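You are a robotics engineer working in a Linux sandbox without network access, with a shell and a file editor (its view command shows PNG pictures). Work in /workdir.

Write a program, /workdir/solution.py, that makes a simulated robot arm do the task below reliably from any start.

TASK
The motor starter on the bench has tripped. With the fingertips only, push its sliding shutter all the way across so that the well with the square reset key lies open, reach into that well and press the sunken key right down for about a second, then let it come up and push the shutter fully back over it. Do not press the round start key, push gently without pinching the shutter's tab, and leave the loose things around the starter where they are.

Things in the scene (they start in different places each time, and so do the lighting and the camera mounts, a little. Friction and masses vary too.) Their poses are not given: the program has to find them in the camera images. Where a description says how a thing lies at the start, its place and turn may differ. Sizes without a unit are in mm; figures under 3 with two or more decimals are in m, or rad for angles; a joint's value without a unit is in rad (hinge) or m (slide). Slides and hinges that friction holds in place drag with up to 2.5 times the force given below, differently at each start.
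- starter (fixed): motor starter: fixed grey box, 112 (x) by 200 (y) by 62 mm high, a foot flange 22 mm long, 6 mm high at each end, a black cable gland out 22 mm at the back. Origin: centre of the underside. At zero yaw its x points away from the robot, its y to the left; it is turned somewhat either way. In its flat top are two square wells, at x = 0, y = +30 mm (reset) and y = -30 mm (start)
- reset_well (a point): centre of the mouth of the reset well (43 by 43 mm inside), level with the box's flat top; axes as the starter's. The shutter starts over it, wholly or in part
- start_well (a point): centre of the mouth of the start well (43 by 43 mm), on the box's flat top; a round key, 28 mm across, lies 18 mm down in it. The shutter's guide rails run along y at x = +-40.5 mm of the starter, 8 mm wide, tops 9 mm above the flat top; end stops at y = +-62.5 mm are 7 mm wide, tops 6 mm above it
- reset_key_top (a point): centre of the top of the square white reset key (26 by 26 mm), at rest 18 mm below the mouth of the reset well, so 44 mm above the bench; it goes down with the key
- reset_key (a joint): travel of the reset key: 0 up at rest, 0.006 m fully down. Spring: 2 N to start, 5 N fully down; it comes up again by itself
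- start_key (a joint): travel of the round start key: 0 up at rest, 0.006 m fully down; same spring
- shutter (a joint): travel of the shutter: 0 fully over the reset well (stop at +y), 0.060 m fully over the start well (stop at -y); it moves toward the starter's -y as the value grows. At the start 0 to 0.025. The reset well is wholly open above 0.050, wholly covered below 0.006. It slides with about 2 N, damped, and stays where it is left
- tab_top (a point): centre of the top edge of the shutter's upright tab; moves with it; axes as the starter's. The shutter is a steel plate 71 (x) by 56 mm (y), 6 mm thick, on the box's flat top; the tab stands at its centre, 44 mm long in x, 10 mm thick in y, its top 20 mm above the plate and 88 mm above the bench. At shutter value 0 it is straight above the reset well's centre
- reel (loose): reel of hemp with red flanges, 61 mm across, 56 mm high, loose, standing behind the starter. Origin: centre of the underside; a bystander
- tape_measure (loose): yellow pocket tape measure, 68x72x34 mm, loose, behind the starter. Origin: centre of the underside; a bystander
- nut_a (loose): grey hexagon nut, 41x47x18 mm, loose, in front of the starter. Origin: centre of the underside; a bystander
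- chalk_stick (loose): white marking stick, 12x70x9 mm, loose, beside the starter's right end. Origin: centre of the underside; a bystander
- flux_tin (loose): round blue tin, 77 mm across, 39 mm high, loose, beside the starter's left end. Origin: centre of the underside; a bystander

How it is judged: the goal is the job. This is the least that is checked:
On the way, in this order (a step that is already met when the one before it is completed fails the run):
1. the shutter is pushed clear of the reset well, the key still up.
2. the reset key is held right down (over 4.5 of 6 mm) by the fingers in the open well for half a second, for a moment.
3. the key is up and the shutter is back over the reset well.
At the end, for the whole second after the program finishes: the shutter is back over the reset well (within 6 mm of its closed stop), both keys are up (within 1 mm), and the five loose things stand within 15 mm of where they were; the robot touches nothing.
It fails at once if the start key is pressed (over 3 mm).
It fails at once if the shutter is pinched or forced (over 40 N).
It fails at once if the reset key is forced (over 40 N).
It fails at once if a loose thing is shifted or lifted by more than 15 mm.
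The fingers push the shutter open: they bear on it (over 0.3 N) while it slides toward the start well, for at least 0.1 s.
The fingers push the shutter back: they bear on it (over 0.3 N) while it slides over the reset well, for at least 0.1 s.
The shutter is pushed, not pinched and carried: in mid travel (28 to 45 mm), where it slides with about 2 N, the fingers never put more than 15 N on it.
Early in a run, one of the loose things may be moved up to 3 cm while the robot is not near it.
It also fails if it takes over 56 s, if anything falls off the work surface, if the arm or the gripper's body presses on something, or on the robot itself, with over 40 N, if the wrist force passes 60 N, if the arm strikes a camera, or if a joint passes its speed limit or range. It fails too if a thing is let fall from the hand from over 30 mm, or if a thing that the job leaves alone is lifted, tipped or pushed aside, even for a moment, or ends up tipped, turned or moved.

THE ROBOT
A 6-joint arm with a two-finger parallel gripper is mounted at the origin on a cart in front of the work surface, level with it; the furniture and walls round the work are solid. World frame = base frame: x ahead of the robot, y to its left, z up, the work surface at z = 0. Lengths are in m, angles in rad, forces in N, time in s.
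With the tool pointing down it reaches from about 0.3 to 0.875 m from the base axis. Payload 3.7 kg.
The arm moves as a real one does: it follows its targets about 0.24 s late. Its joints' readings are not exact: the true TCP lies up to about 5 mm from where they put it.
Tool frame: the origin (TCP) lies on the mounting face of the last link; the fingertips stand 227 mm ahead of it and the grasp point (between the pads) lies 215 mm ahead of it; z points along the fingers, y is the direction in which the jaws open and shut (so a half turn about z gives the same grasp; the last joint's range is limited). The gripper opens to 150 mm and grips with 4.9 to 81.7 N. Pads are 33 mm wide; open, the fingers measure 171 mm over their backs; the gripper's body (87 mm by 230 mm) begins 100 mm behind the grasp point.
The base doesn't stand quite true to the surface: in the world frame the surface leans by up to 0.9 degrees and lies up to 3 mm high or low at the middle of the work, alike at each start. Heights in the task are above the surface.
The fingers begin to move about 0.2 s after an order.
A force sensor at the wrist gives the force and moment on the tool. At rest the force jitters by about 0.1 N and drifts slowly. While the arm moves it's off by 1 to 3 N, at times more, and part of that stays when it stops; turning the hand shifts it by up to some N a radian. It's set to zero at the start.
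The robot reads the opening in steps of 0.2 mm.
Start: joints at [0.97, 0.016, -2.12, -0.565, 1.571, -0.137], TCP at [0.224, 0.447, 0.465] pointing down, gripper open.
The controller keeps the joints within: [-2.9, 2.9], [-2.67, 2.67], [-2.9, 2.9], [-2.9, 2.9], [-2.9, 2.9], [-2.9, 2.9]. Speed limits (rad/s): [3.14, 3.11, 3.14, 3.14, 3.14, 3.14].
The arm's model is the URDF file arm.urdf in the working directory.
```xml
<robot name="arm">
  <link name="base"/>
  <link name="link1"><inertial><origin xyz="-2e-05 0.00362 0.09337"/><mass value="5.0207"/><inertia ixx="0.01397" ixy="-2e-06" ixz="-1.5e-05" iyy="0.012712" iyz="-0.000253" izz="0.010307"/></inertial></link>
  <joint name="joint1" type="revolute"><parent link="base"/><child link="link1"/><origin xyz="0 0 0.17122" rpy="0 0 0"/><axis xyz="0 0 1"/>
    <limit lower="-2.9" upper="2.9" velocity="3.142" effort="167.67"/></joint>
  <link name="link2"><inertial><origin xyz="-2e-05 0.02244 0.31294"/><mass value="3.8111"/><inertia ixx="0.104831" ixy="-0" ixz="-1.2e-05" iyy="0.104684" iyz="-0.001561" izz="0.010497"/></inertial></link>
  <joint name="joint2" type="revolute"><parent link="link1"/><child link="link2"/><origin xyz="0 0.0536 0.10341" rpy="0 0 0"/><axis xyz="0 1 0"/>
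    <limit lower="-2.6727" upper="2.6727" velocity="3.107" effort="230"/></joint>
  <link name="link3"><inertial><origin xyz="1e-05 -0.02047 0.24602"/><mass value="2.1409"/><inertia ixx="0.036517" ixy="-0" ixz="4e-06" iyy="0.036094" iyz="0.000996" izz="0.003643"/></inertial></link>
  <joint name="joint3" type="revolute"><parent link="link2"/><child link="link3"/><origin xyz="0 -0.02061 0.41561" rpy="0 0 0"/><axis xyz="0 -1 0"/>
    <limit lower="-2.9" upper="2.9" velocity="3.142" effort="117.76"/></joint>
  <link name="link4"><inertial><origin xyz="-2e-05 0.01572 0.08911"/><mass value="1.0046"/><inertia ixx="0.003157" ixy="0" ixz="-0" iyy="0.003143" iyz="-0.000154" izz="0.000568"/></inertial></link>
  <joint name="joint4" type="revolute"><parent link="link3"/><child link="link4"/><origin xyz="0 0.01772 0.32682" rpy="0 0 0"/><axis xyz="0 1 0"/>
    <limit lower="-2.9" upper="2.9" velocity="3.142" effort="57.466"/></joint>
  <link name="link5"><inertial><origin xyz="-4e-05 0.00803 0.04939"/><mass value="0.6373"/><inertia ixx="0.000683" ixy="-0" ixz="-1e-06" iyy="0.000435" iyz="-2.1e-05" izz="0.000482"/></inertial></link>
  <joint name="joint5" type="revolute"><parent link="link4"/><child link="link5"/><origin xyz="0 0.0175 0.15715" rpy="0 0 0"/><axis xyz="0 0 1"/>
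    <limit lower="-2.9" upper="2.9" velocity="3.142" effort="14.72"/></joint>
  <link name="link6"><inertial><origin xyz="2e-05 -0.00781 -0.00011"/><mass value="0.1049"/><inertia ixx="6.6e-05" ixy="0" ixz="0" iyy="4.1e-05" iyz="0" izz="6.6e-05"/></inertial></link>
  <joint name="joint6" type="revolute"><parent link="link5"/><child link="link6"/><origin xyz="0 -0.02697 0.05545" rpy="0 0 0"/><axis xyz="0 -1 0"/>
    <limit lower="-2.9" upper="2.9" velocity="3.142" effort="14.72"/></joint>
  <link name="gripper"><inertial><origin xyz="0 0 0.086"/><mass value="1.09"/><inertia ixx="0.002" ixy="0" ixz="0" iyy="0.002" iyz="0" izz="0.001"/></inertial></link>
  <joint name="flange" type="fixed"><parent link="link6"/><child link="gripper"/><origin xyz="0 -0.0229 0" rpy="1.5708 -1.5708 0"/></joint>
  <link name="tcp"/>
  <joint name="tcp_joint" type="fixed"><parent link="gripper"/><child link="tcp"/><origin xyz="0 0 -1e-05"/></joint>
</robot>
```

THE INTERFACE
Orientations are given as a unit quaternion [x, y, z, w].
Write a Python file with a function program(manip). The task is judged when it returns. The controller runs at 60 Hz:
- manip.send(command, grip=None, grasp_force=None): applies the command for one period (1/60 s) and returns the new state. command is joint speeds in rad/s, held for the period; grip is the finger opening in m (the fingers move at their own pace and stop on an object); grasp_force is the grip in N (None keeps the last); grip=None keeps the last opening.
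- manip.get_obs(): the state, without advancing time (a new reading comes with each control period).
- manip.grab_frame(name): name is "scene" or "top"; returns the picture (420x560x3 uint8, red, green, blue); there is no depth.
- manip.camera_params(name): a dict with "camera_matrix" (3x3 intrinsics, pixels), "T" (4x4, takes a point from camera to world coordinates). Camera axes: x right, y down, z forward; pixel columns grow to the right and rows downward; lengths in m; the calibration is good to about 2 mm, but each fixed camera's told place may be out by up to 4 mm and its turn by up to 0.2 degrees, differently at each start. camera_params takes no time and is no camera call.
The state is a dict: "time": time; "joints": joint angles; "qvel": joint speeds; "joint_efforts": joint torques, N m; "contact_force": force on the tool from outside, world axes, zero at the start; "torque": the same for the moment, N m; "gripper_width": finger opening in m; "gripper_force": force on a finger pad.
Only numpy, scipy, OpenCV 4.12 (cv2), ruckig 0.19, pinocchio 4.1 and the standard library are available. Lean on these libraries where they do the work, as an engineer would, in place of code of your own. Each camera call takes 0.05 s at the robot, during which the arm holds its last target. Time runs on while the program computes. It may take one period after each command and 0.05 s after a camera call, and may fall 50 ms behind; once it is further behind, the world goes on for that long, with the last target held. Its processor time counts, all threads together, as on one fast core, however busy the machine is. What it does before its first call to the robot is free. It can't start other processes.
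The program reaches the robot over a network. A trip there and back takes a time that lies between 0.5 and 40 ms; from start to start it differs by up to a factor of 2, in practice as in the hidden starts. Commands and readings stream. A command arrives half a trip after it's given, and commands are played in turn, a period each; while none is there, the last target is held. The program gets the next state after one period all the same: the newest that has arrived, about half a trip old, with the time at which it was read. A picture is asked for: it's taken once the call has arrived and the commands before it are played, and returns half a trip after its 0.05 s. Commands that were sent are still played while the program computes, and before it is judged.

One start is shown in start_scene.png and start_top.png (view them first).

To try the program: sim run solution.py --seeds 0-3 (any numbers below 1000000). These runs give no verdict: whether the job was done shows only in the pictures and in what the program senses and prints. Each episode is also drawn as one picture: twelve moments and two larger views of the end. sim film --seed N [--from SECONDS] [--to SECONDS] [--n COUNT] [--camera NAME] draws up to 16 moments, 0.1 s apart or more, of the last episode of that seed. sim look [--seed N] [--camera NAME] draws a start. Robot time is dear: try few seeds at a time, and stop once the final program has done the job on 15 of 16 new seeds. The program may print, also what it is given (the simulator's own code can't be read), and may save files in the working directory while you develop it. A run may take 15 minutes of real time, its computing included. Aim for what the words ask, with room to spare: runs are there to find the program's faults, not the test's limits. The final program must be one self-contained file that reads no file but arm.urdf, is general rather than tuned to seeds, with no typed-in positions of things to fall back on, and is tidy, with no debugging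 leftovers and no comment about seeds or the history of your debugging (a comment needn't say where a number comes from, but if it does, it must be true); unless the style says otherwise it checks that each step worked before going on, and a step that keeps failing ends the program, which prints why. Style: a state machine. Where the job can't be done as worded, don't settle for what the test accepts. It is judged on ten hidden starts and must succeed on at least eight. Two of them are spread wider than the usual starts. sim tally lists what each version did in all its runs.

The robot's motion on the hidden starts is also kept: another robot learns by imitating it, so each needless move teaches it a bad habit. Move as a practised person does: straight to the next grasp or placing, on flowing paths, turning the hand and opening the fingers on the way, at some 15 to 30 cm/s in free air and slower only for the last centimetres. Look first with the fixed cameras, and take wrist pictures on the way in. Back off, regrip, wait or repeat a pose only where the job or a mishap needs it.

View /workdir/start_scene.png

View /workdir/start_top.png

```bash
cd /workdir; ls -la; cat arm.urdf | head -80; sim --help; sim run --help; sim look --help; sim film --help; nproc; python3 -c "import cv2,pinocchio,ruckig,scipy;print(1)"; python3 -c "import matplotlib"
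```

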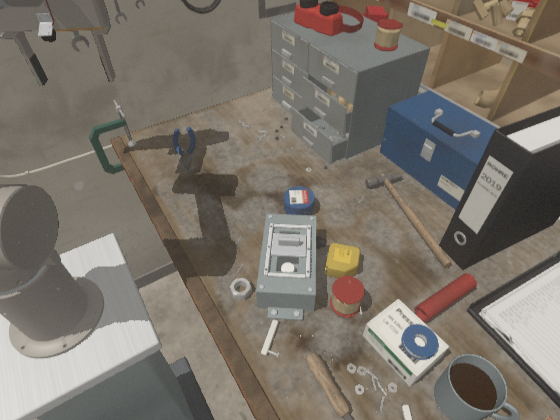

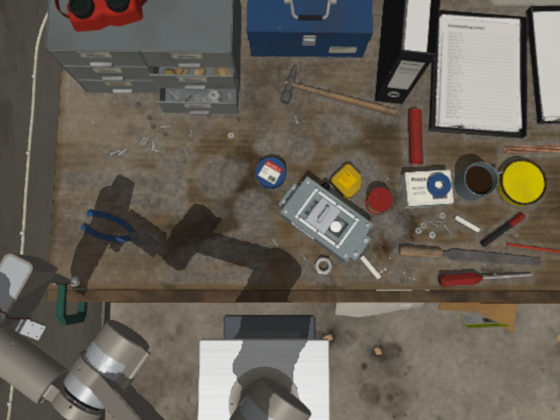

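```text
total 672
drwxr-xr-x  3 agent agent   4096 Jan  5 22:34 .
drwxr-xr-x 23 root  root    4096 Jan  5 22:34 ..
-rw-r--r--  1 agent agent   3047 Jan  1  1970 arm.urdf
drwxr-xr-x  2 agent agent   4096 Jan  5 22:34 pics
-rw-r--r--  1 agent agent 373857 Jan  1  1970 start_scene.png
-rw-r--r--  1 agent agent 291422 Jan  1  1970 start_top.png
<robot name="arm">
  <link name="base"/>
  <link name="link1"><inertial><origin xyz="-2e-05 0.00362 0.09337"/><mass value="5.0207"/><inertia ixx="0.01397" ixy="-2e-06" ixz="-1.5e-05" iyy="0.012712" iyz="-0.000253" izz="0.010307"/></inertial></link>
  <joint name="joint1" type="revolute"><parent link="base"/><child link="link1"/><origin xyz="0 0 0.17122" rpy="0 0 0"/><axis xyz="0 0 1"/>
    <limit lower="-2.9" upper="2.9" velocity="3.142" effort="167.67"/></joint>
  <link name="link2"><inertial><origin xyz="-2e-05 0.02244 0.31294"/><mass value="3.8111"/><inertia ixx="0.104831" ixy="-0" ixz="-1.2e-05" iyy="0.104684" iyz="-0.001561" izz="0.010497"/></inertial></link>
  <joint name="joint2" type="revolute"><parent link="link1"/><child link="link2"/><origin xyz="0 0.0536 0.10341" rpy="0 0 0"/><axis xyz="0 1 0"/>
    <limit lower="-2.6727" upper="2.6727" velocity="3.107" effort="230"/></joint>
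  <link name="link3"><inertial><origin xyz="1e-05 -0.02047 0.24602"/><mass value="2.1409"/><inertia ixx="0.036517" ixy="-0" ixz="4e-06" iyy="0.036094" iyz="0.000996" izz="0.003643"/></inertial></link>
  <joint name="joint3" type="revolute"><parent link="link2"/><child link="link3"/><origin xyz="0 -0.02061 0.41561" rpy="0 0 0"/><axis xyz="0 -1 0"/>
    <limit lower="-2.9" upper="2.9" velocity="3.142" effort="117.76"/></joint>
  <link name="link4"><inertial><origin xyz="-2e-05 0.01572 0.08911"/><mass value="1.0046"/><inertia ixx="0.003157" ixy="0" ixz="-0" iyy="0.003143" iyz="-0.000154" izz="0.000568"/></inertial></link>
  <joint name="joint4" type="revolute"><parent link="link3"/><child link="link4"/><origin xyz="0 0.01772 0.32682" rpy="0 0 0"/><axis xyz="0 1 0"/>
    <limit lower="-2.9" upper="2.9" velocity="3.142" effort="57.466"/></joint>
  <link name="link5"><inertial><origin xyz="-4e-05 0.00803 0.04939"/><mass value="0.6373"/><inertia ixx="0.000683" ixy="-0" ixz="-1e-06" iyy="0.000435" iyz="-2.1e-05" izz="0.000482"/></inertial></link>
  <joint name="joint5" type="revolute"><parent link="link4"/><child link="link5"/><origin xyz="0 0.0175 0.15715" rpy="0 0 0"/><axis xyz="0 0 1"/>
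    <limit lower="-2.9" upper="2.9" velocity="3.142" effort="14.72"/></joint>
  <link name="link6"><inertial><origin xyz="2e-05 -0.00781 -0.00011"/><mass value="0.1049"/><inertia ixx="6.6e-05" ixy="0" ixz="0" iyy="4.1e-05" iyz="0" izz="6.6e-05"/></inertial></link>
  <joint name="joint6" type="revolute"><parent link="link5"/><child link="link6"/><origin xyz="0 -0.02697 0.05545" rpy="0 0 0"/><axis xyz="0 -1 0"/>
    <limit lower="-2.9" upper="2.9" velocity="3.142" effort="14.72"/></joint>
  <link name="gripper"><inertial><origin xyz="0 0 0.086"/><mass value="1.09"/><inertia ixx="0.002" ixy="0" ixz="0" iyy="0.002" iyz="0" izz="0.001"/></inertial></link>
  <joint name="flange" type="fixed"><parent link="link6"/><child link="gripper"/><origin xyz="0 -0.0229 0" rpy="1.5708 -1.5708 0"/></joint>
  <link name="tcp"/>
  <joint name="tcp_joint" type="fixed"><parent link="gripper"/><child link="tcp"/><origin xyz="0 0 -1e-05"/></joint>
</robot>usage: sim [-h] {run,look,film,tally} ...

positional arguments:
  {run,look,film,tally}

options:
  -h, --help            show this help message and exit
usage: sim run [-h] [--seeds SEEDS] [--film] program

positional arguments:
  program

options:
  -h, --help     show this help message and exit
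  --seeds SEEDS
  --film
usage: sim look [-h] [--seed SEED] [--camera CAMERA]

options:
  -h, --help       show this help message and exit
  --seed SEED
  --camera CAMERA
usage: sim film [-h] [--seed SEED] [--from START] [--to STOP] [--n N]
                [--camera CAMERA]

options:
  -h, --help       show this help message and exit
  --seed SEED
  --from START
  --to STOP
  --n N
  --camera CAMERA
4
1
Traceback (most recent call last):
  File "<string>", line 1, in <module>
    import matplotlib
ModuleNotFoundError: No module named 'matplotlib'
```

```bash
cd /workdir; time sim look --seed 1; sim look --seed 1 --camera top; ls pics; sim tally; python3 -c "
import cv2
a=cv2.imread('start_scene.png')[190:340,220:370];b=cv2.imread('start_top.png')[160:280,265:385]
cv2.imwrite('/tmp/z.png',cv2.hconcat([cv2.resize(x,(750,750),interpolation=cv2.INTER_CUBIC) for x in (a,b)]))"
```

View /tmp/z.png

```text
picture: /workdir/pics/look_1.png
picture: /workdir/pics/look_2.png
look_1.png
look_2.png
no runs yet

real	0m4.546s
user	0m0.028s
sys	0m0.004s
```

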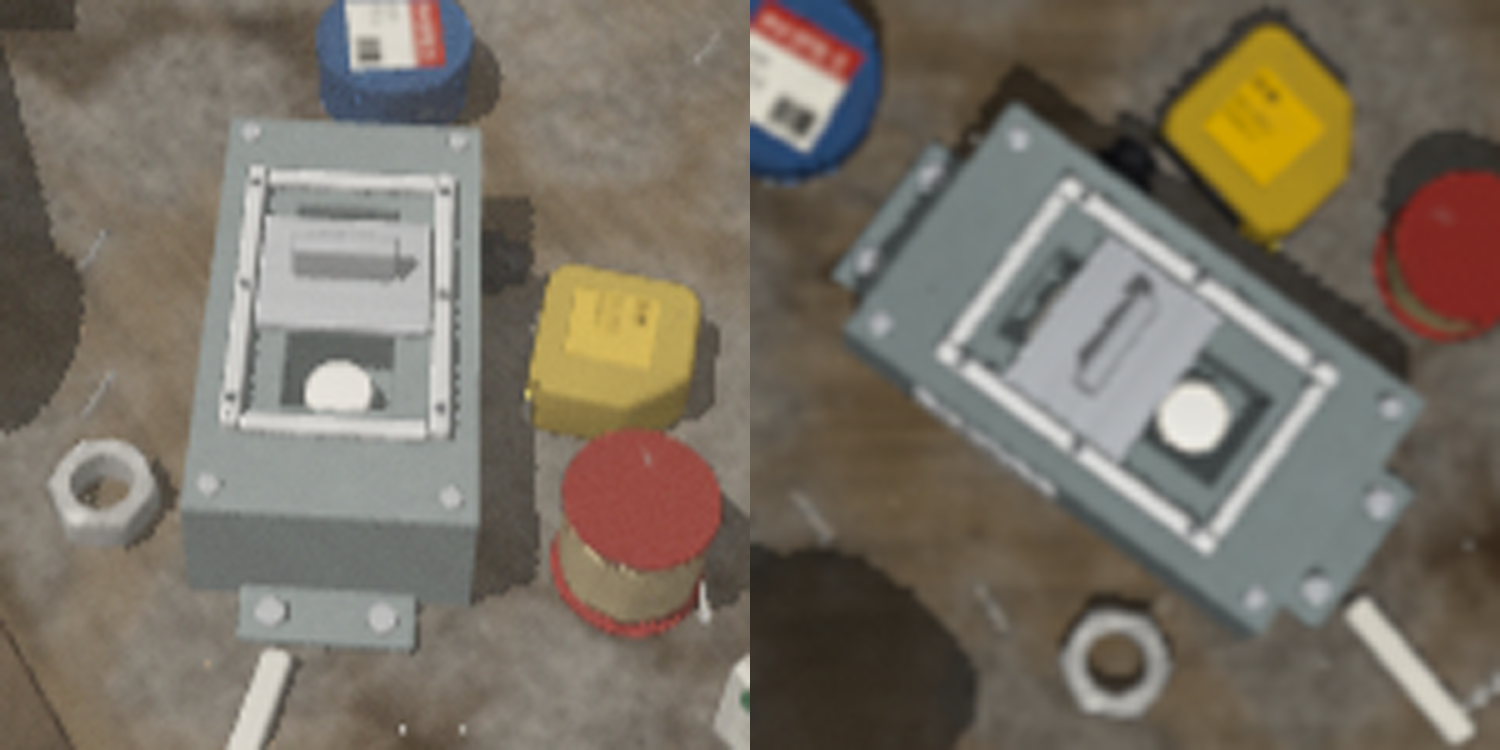

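```bash
cd /workdir; mkdir -p dev; for s in 0 1 2 3 4 5 6 7 8 9 10 11; do for c in top scene; do p=$(sim look --seed $s --camera $c | awk '{print $2}'); cp $p dev/look_${s}_$c.png; done; done; python3 -c "
import cv2
for c in ('top','scene'):
  ims=[cv2.imread(f'dev/look_{s}_{c}.png') for s in range(12)]
  print(ims[0].shape)
  cv2.imwrite(f'/tmp/{c}.png',cv2.vconcat([cv2.hconcat(ims[i*3:i*3+3]) for i in range(4)]))"
```

View /tmp/top.png

View /tmp/scene.png

```text
(420, 560, 3)
(420, 560, 3)
```

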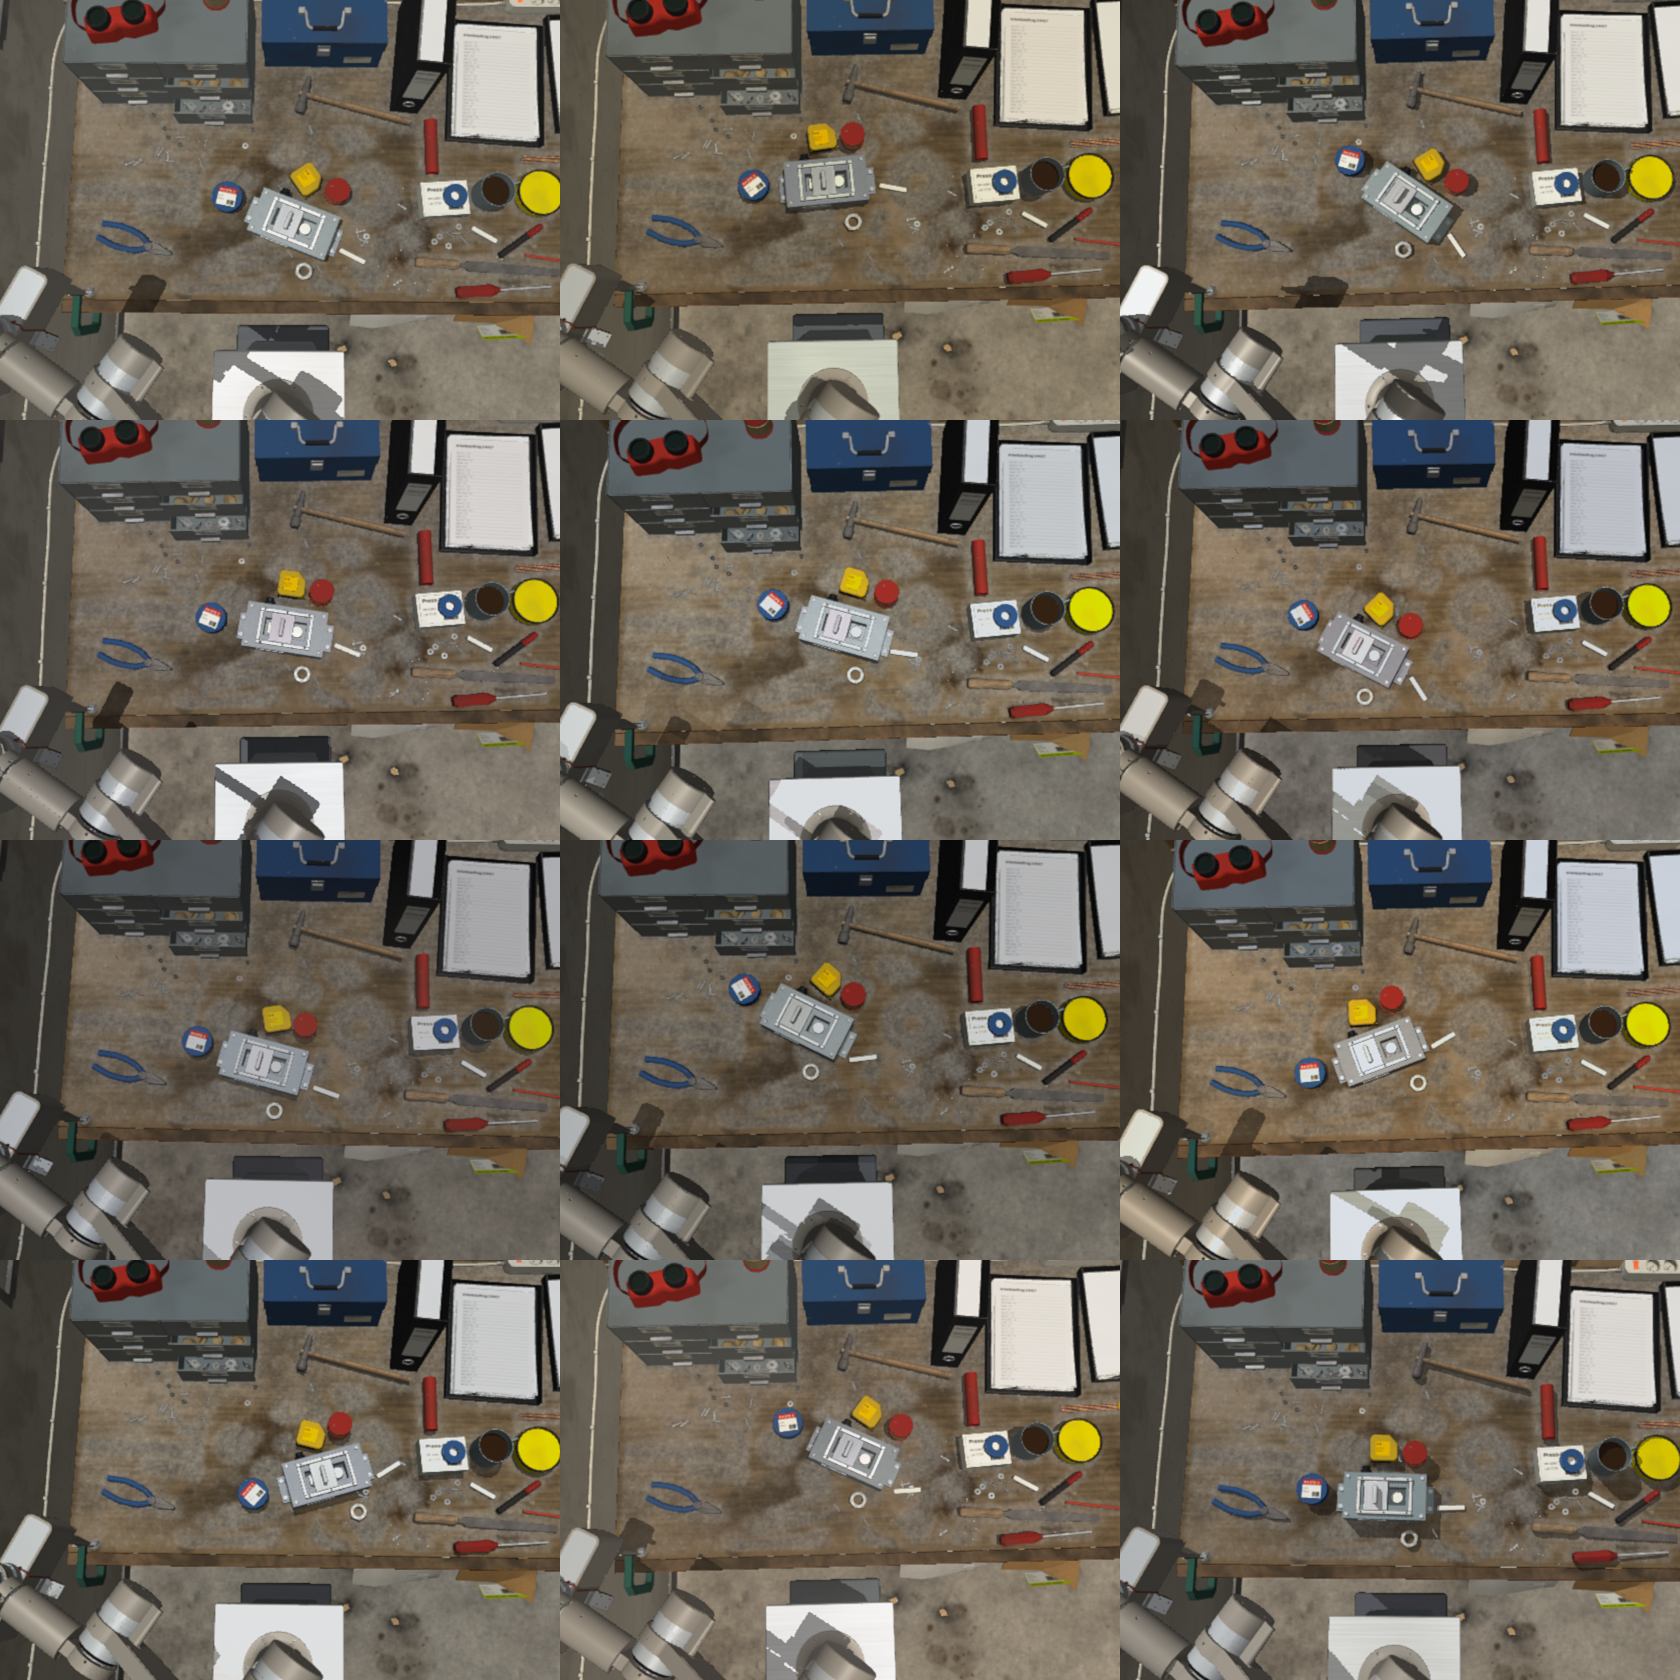

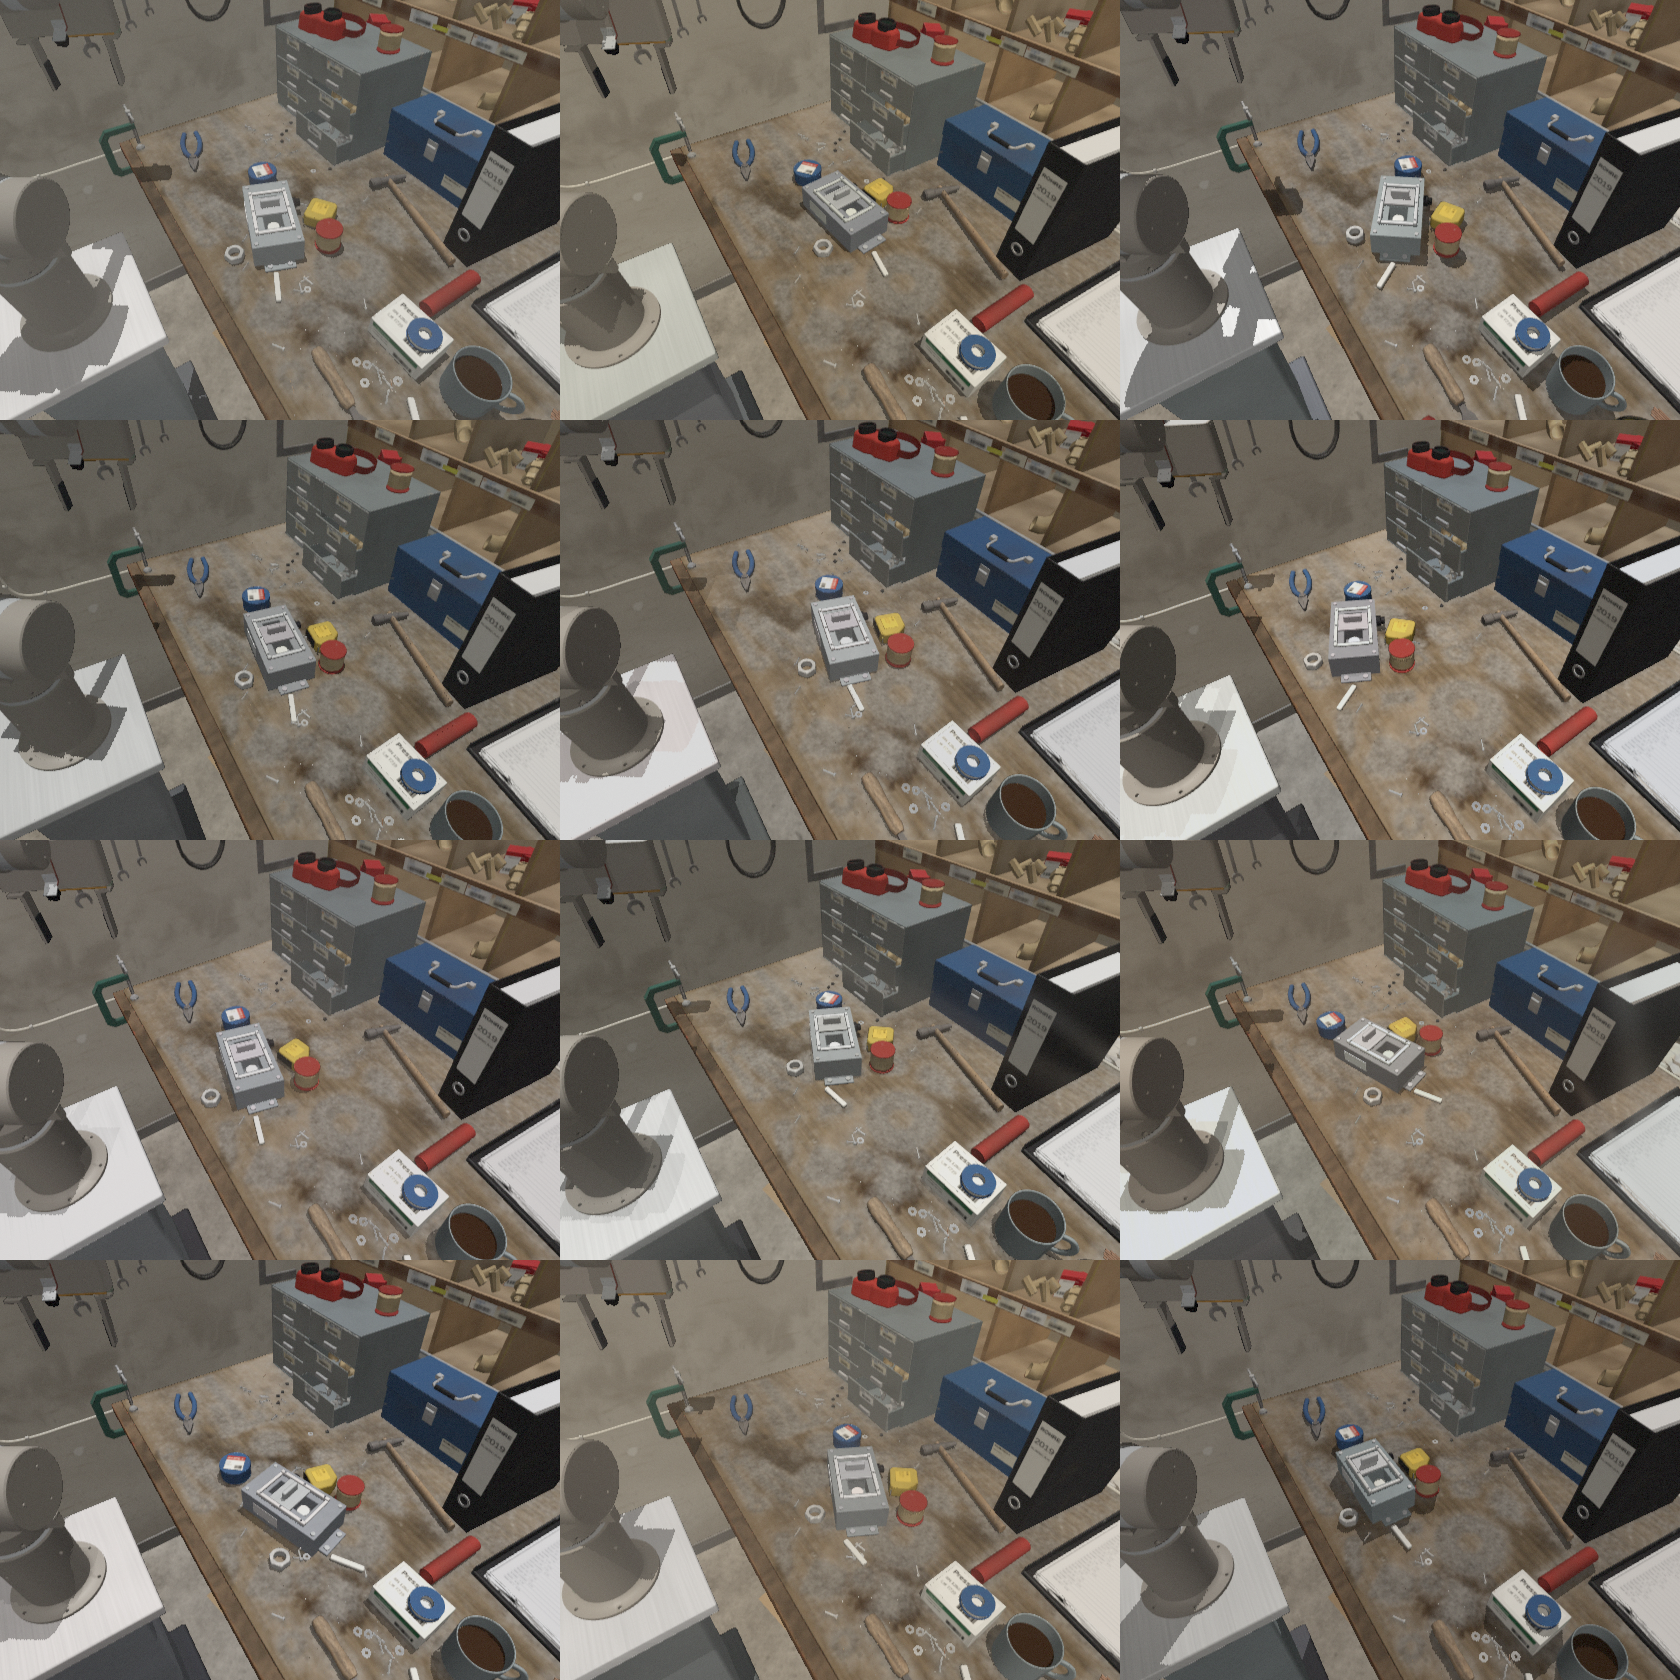

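```bash
cd /workdir; cat > dev/grab.py <<'E'
import numpy as np, pickle, glob
def program(m):
    d={n:(m.grab_frame(n),m.camera_params(n)) for n in ('top','scene')}
    print(m.get_obs()); print({n:d[n][1] for n in d})
    k=int(abs(d['top'][1]['T'][0][3])*1e7)
    pickle.dump(d,open(f'cap_{k}.pkl','wb')); print('saved',k)
E
sim run dev/grab.py --seeds 0-5; ls . pics
```

```text
seed 0: ran (1.42 s)
  peaks (forces smoothed over 0.04 s; joint_speed as a share of its limit): {'wrist_N': 0.02, 'joint_speed': 0.0}
  printed:
    {'time': 0.1167, 'joints': array([ 0.97019437,  0.01641048, -2.11961838, -0.56426924,  1.5707706 ,
           -0.13678496]), 'qvel': array([-0.00034621,  0.00035775,  0.0002597 ,  0.00057902, -0.00066563,
            0.00041784]), 'joint_efforts': array([-1.07979644e-01, -1.72951305e+01,  1.82255942e+01, -4.78075539e+00,
           -6.49262780e-03, -9.34628231e-03]), 'contact_force': array([0.07118069, 0.02734974, 0.00034404]), 'torque': array([ 0.00304616, -0.00049381,  0.00530663]), 'gripper_force': 0.0, 'gripper_width': 0.15008}
    {'top': {'camera_matrix': array([[546.55946773,   0.        , 290.99821314],
           [  0.        , 546.55946773, 206.18117299],
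           [  0.        ,   0.        ,   1.        ]]), 'T': array([[ 4.04708487e-03, -9.88006271e-01,  1.54360715e-01,
             2.96671186e-01],
           [-9.99991026e-01, -4.19195016e-03, -6.13008929e-04,
            -2.73111268e-02],
           [ 1.25272909e-03, -1.54356849e-01, -9.88014369e-01,
             1.37770255e+00],
           [ 0.00000000e+00,  0.00000000e+00,  0.00000000e+00,
             1.00000000e+00]])}, 'scene': {'camera_matrix': array([[372.68542691,   0.        , 281.5477149 ],
           [  0.        , 372.68542691, 209.85929045],
           [  0.        ,   0.        ,   1.        ]]), 'T': array([[ 0.84801012, -0.39310259,  0.35545632,  0.17626091],
           [-0.52920348, -0.59177914,  0.60806343, -0.56493346],
           [-0.02867967, -0.70375266, -0.70986595,  0.67066372],
           [ 0.        ,  0.        ,  0.        ,  1.        ]])}}
    saved 2966711
seed 1: ran (1.42 s)
  peaks (forces smoothed over 0.04 s; joint_speed as a share of its limit): {'wrist_N': 0.02, 'joint_speed': 0.0}
  printed:
    {'time': 0.1167, 'joints': array([ 0.97020615,  0.01639134, -2.11961907, -0.56427783,  1.57081269,
           -0.13677163]), 'qvel': array([-0.00025015, -0.00097697,  0.00054872, -0.00033246,  0.00042513,
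           -0.00054886]), 'joint_efforts': array([ -0.08020196, -17.28189463,  18.1577042 ,  -4.77236593,
            -0.08528384,   0.06621384]), 'contact_force': array([ 0.09724199,  0.01533629, -0.02055262]), 'torque': array([-0.00266393,  0.00390309,  0.00771341]), 'gripper_force': 0.0, 'gripper_width': 0.15008}
    {'top': {'camera_matrix': array([[546.55946773,   0.        , 290.99821314],
           [  0.        , 546.55946773, 206.18117299],
           [  0.        ,   0.        ,   1.        ]]), 'T': array([[-0.01918778, -0.99134797,  0.12985001,  0.29890262],
           [-0.99980614,  0.01845127, -0.00687281, -0.03875359],
           [ 0.00441745, -0.12995672, -0.99150983,  1.37478046],
           [ 0.        ,  0.        ,  0.        ,  1.        ]])}, 'scene': {'camera_matrix': array([[372.68542691,   0.        , 281.5477149 ],
           [  0.        , 372.68542691, 209.85929045],
           [  0.        ,   0.        ,   1.        ]]), 'T': array([[ 0.84573127, -0.38075402,  0.37385157,  0.19159545],
           [-0.53355036, -0.59301029,  0.60304461, -0.54713766],
           [-0.00791383, -0.70948232, -0.7046788 ,  0.67517064],
           [ 0.        ,  0.        ,  0.        ,  1.        ]])}}
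    saved 2989026
seed 2: ran (1.42 s)
  peaks (forces smoothed over 0.04 s; joint_speed as a share of its limit): {'wrist_N': 0.02, 'joint_speed': 0.0}
  printed:
    {'time': 0.1167, 'joints': array([ 0.97020569,  0.01638021, -2.11959792, -0.56427085,  1.57078636,
           -0.13678883]), 'qvel': array([-1.52338860e-04,  5.40092902e-04, -3.71199128e-04, -6.72242693e-05,
           -4.71559276e-04,  3.13488192e-04]), 'joint_efforts': array([ -0.09137926, -17.27473807,  18.11927757,  -4.80084132,
             0.02102811,   0.01898489]), 'contact_force': array([-0.04760364,  0.00709588,  0.06466964]), 'torque': array([-0.00067731, -0.00083907, -0.00085895]), 'gripper_force': 0.0, 'gripper_width': 0.15008}
    {'top': {'camera_matrix': array([[546.55946773,   0.        , 290.99821314],
           [  0.        , 546.55946773, 206.18117299],
           [  0.        ,   0.        ,   1.        ]]), 'T': array([[-0.02885654, -0.98839207,  0.149159  ,  0.28358951],
           [-0.99955358,  0.02968844,  0.00335325, -0.04535013],
           [-0.00774262, -0.14899565, -0.98880754,  1.40150502],
           [ 0.        ,  0.        ,  0.        ,  1.        ]])}, 'scene': {'camera_matrix': array([[372.68542691,   0.        , 281.5477149 ],
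           [  0.        , 372.68542691, 209.85929045],
           [  0.        ,   0.        ,   1.        ]]), 'T': array([[ 0.85235474, -0.37501437,  0.36449364,  0.17230361],
           [-0.52295985, -0.60842167,  0.59693891, -0.56685617],
           [-0.00209484, -0.69941925, -0.71470856,  0.68126194],
           [ 0.        ,  0.        ,  0.        ,  1.        ]])}}
    saved 2835895
seed 3: ran (1.42 s)
  peaks (forces smoothed over 0.04 s; joint_speed as a share of its limit): {'wrist_N': 0.02, 'joint_speed': 0.0}
  printed:
    {'time': 0.1167, 'joints': array([ 0.97021653,  0.01642004, -2.11962115, -0.56428958,  1.57081706,
           -0.13682238]), 'qvel': array([ 0.00045406, -0.00038013,  0.00076978, -0.00011562, -0.00055348,
           -0.00010718]), 'joint_efforts': array([-1.44941840e-01, -1.72445519e+01,  1.82796341e+01, -4.75001118e+00,
            1.78145808e-02,  1.59741802e-02]), 'contact_force': array([-0.11158757,  0.00127348, -0.01436793]), 'torque': array([-0.00272064,  0.0060274 , -0.00539744]), 'gripper_force': 0.0, 'gripper_width': 0.15008}
    {'top': {'camera_matrix': array([[546.55946773,   0.        , 290.99821314],
           [  0.        , 546.55946773, 206.18117299],
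           [  0.        ,   0.        ,   1.        ]]), 'T': array([[-0.01250469, -0.99047389,  0.1371317 ,  0.29904284],
           [-0.99989994,  0.01329347,  0.00483762, -0.04589574],
           [-0.00661449, -0.13705748, -0.99054101,  1.39674571],
           [ 0.        ,  0.        ,  0.        ,  1.        ]])}, 'scene': {'camera_matrix': array([[372.68542691,   0.        , 281.5477149 ],
           [  0.        , 372.68542691, 209.85929045],
           [  0.        ,   0.        ,   1.        ]]), 'T': array([[ 0.87257191, -0.33545734,  0.35508681,  0.18123166],
           [-0.48830436, -0.61880254,  0.61533915, -0.55563609],
           [ 0.01330858, -0.71031809, -0.70375499,  0.6853369 ],
           [ 0.        ,  0.        ,  0.        ,  1.        ]])}}
    saved 2990428
seed 4: ran (1.42 s)
  peaks (forces smoothed over 0.04 s; joint_speed as a share of its limit): {'wrist_N': 0.02, 'joint_speed': 0.0}
  printed:
    {'time': 0.125, 'joints': array([ 0.97021507,  0.01639118, -2.11962159, -0.56427411,  1.57081438,
           -0.1368071 ]), 'qvel': array([-8.54744483e-04,  7.01796488e-04,  9.56847439e-05, -5.37628908e-04,
            9.92916728e-04,  9.34381101e-04]), 'joint_efforts': array([-9.04072466e-02, -1.73134037e+01,  1.82699106e+01, -4.80621750e+00,
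           -1.01739129e-02, -1.25031400e-02]), 'contact_force': array([0.08824655, 0.08912643, 0.03466185]), 'torque': array([-0.00471404, -0.00453859, -0.00212291]), 'gripper_force': 0.0, 'gripper_width': 0.15008}
    {'top': {'camera_matrix': array([[546.55946773,   0.        , 290.99821314],
           [  0.        , 546.55946773, 206.18117299],
           [  0.        ,   0.        ,   1.        ]]), 'T': array([[-0.03128423, -0.98724344,  0.15611434,  0.30066657],
           [-0.9995054 ,  0.03039968, -0.00805098, -0.04025379],
           [ 0.00320245, -0.156289  , -0.98770618,  1.37223955],
           [ 0.        ,  0.        ,  0.        ,  1.        ]])}, 'scene': {'camera_matrix': array([[372.68542691,   0.        , 281.5477149 ],
           [  0.        , 372.68542691, 209.85929045],
           [  0.        ,   0.        ,   1.        ]]), 'T': array([[ 0.8471336 , -0.39026026,  0.36064053,  0.18799495],
           [-0.53137218, -0.6184774 ,  0.57890354, -0.54423062],
           [-0.00287503, -0.68204298, -0.73130644,  0.69506231],
           [ 0.        ,  0.        ,  0.        ,  1.        ]])}}
    saved 3006665
seed 5: ran (1.42 s)
  peaks (forces smoothed over 0.04 s; joint_speed as a share of its limit): {'wrist_N': 0.02, 'joint_speed': 0.0}
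  printed:
    {'time': 0.125, 'joints': array([ 0.97018282,  0.01639265, -2.11961876, -0.56429996,  1.57077337,
           -0.13680486]), 'qvel': array([ 0.00014532,  0.0005984 ,  0.00097449, -0.00038683, -0.0012953 ,
           -0.000255  ]), 'joint_efforts': array([-1.54529279e-01, -1.73306425e+01,  1.81783547e+01, -4.79410074e+00,
            5.09735640e-02, -5.45866607e-03]), 'contact_force': array([-0.01681032, -0.03731579,  0.06160213]), 'torque': array([-0.00062333, -0.00174345, -0.00325898]), 'gripper_force': 0.0, 'gripper_width': 0.15008}
    {'top': {'camera_matrix': array([[546.55946773,   0.        , 290.99821314],
           [  0.        , 546.55946773, 206.18117299],
           [  0.        ,   0.        ,   1.        ]]), 'T': array([[-1.83318107e-02, -9.86745217e-01,  1.61238397e-01,
             2.74643427e-01],
           [-9.99831957e-01,  1.80982462e-02, -2.91724714e-03,
            -3.97383327e-02],
           [-3.95525494e-05, -1.61264781e-01, -9.86911176e-01,
             1.40182539e+00],
           [ 0.00000000e+00,  0.00000000e+00,  0.00000000e+00,
             1.00000000e+00]])}, 'scene': {'camera_matrix': array([[372.68542691,   0.        , 281.5477149 ],
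           [  0.        , 372.68542691, 209.85929045],
           [  0.        ,   0.        ,   1.        ]]), 'T': array([[ 0.83094355, -0.3936308 ,  0.39317631,  0.18222247],
           [-0.55612673, -0.56734367,  0.60732546, -0.53854017],
           [-0.01599592, -0.72330903, -0.69033917,  0.67275335],
           [ 0.        ,  0.        ,  0.        ,  1.        ]])}}
    saved 2746434
6 run
.:
arm.urdf
cap_2746434.pkl
cap_2835895.pkl
cap_2966711.pkl
cap_2989026.pkl
cap_2990428.pkl
cap_3006665.pkl
dev
pics
start_scene.png
start_top.png

pics:
look_1.png
look_10.png
look_11.png
look_12.png
look_13.png
look_14.png
look_15.png
look_16.png
look_17.png
look_18.png
look_19.png
look_2.png
look_20.png
look_21.png
look_22.png
look_23.png
look_24.png
look_25.png
look_26.png
look_3.png
look_4.png
look_5.png
look_6.png
look_7.png
look_8.png
look_9.png
```

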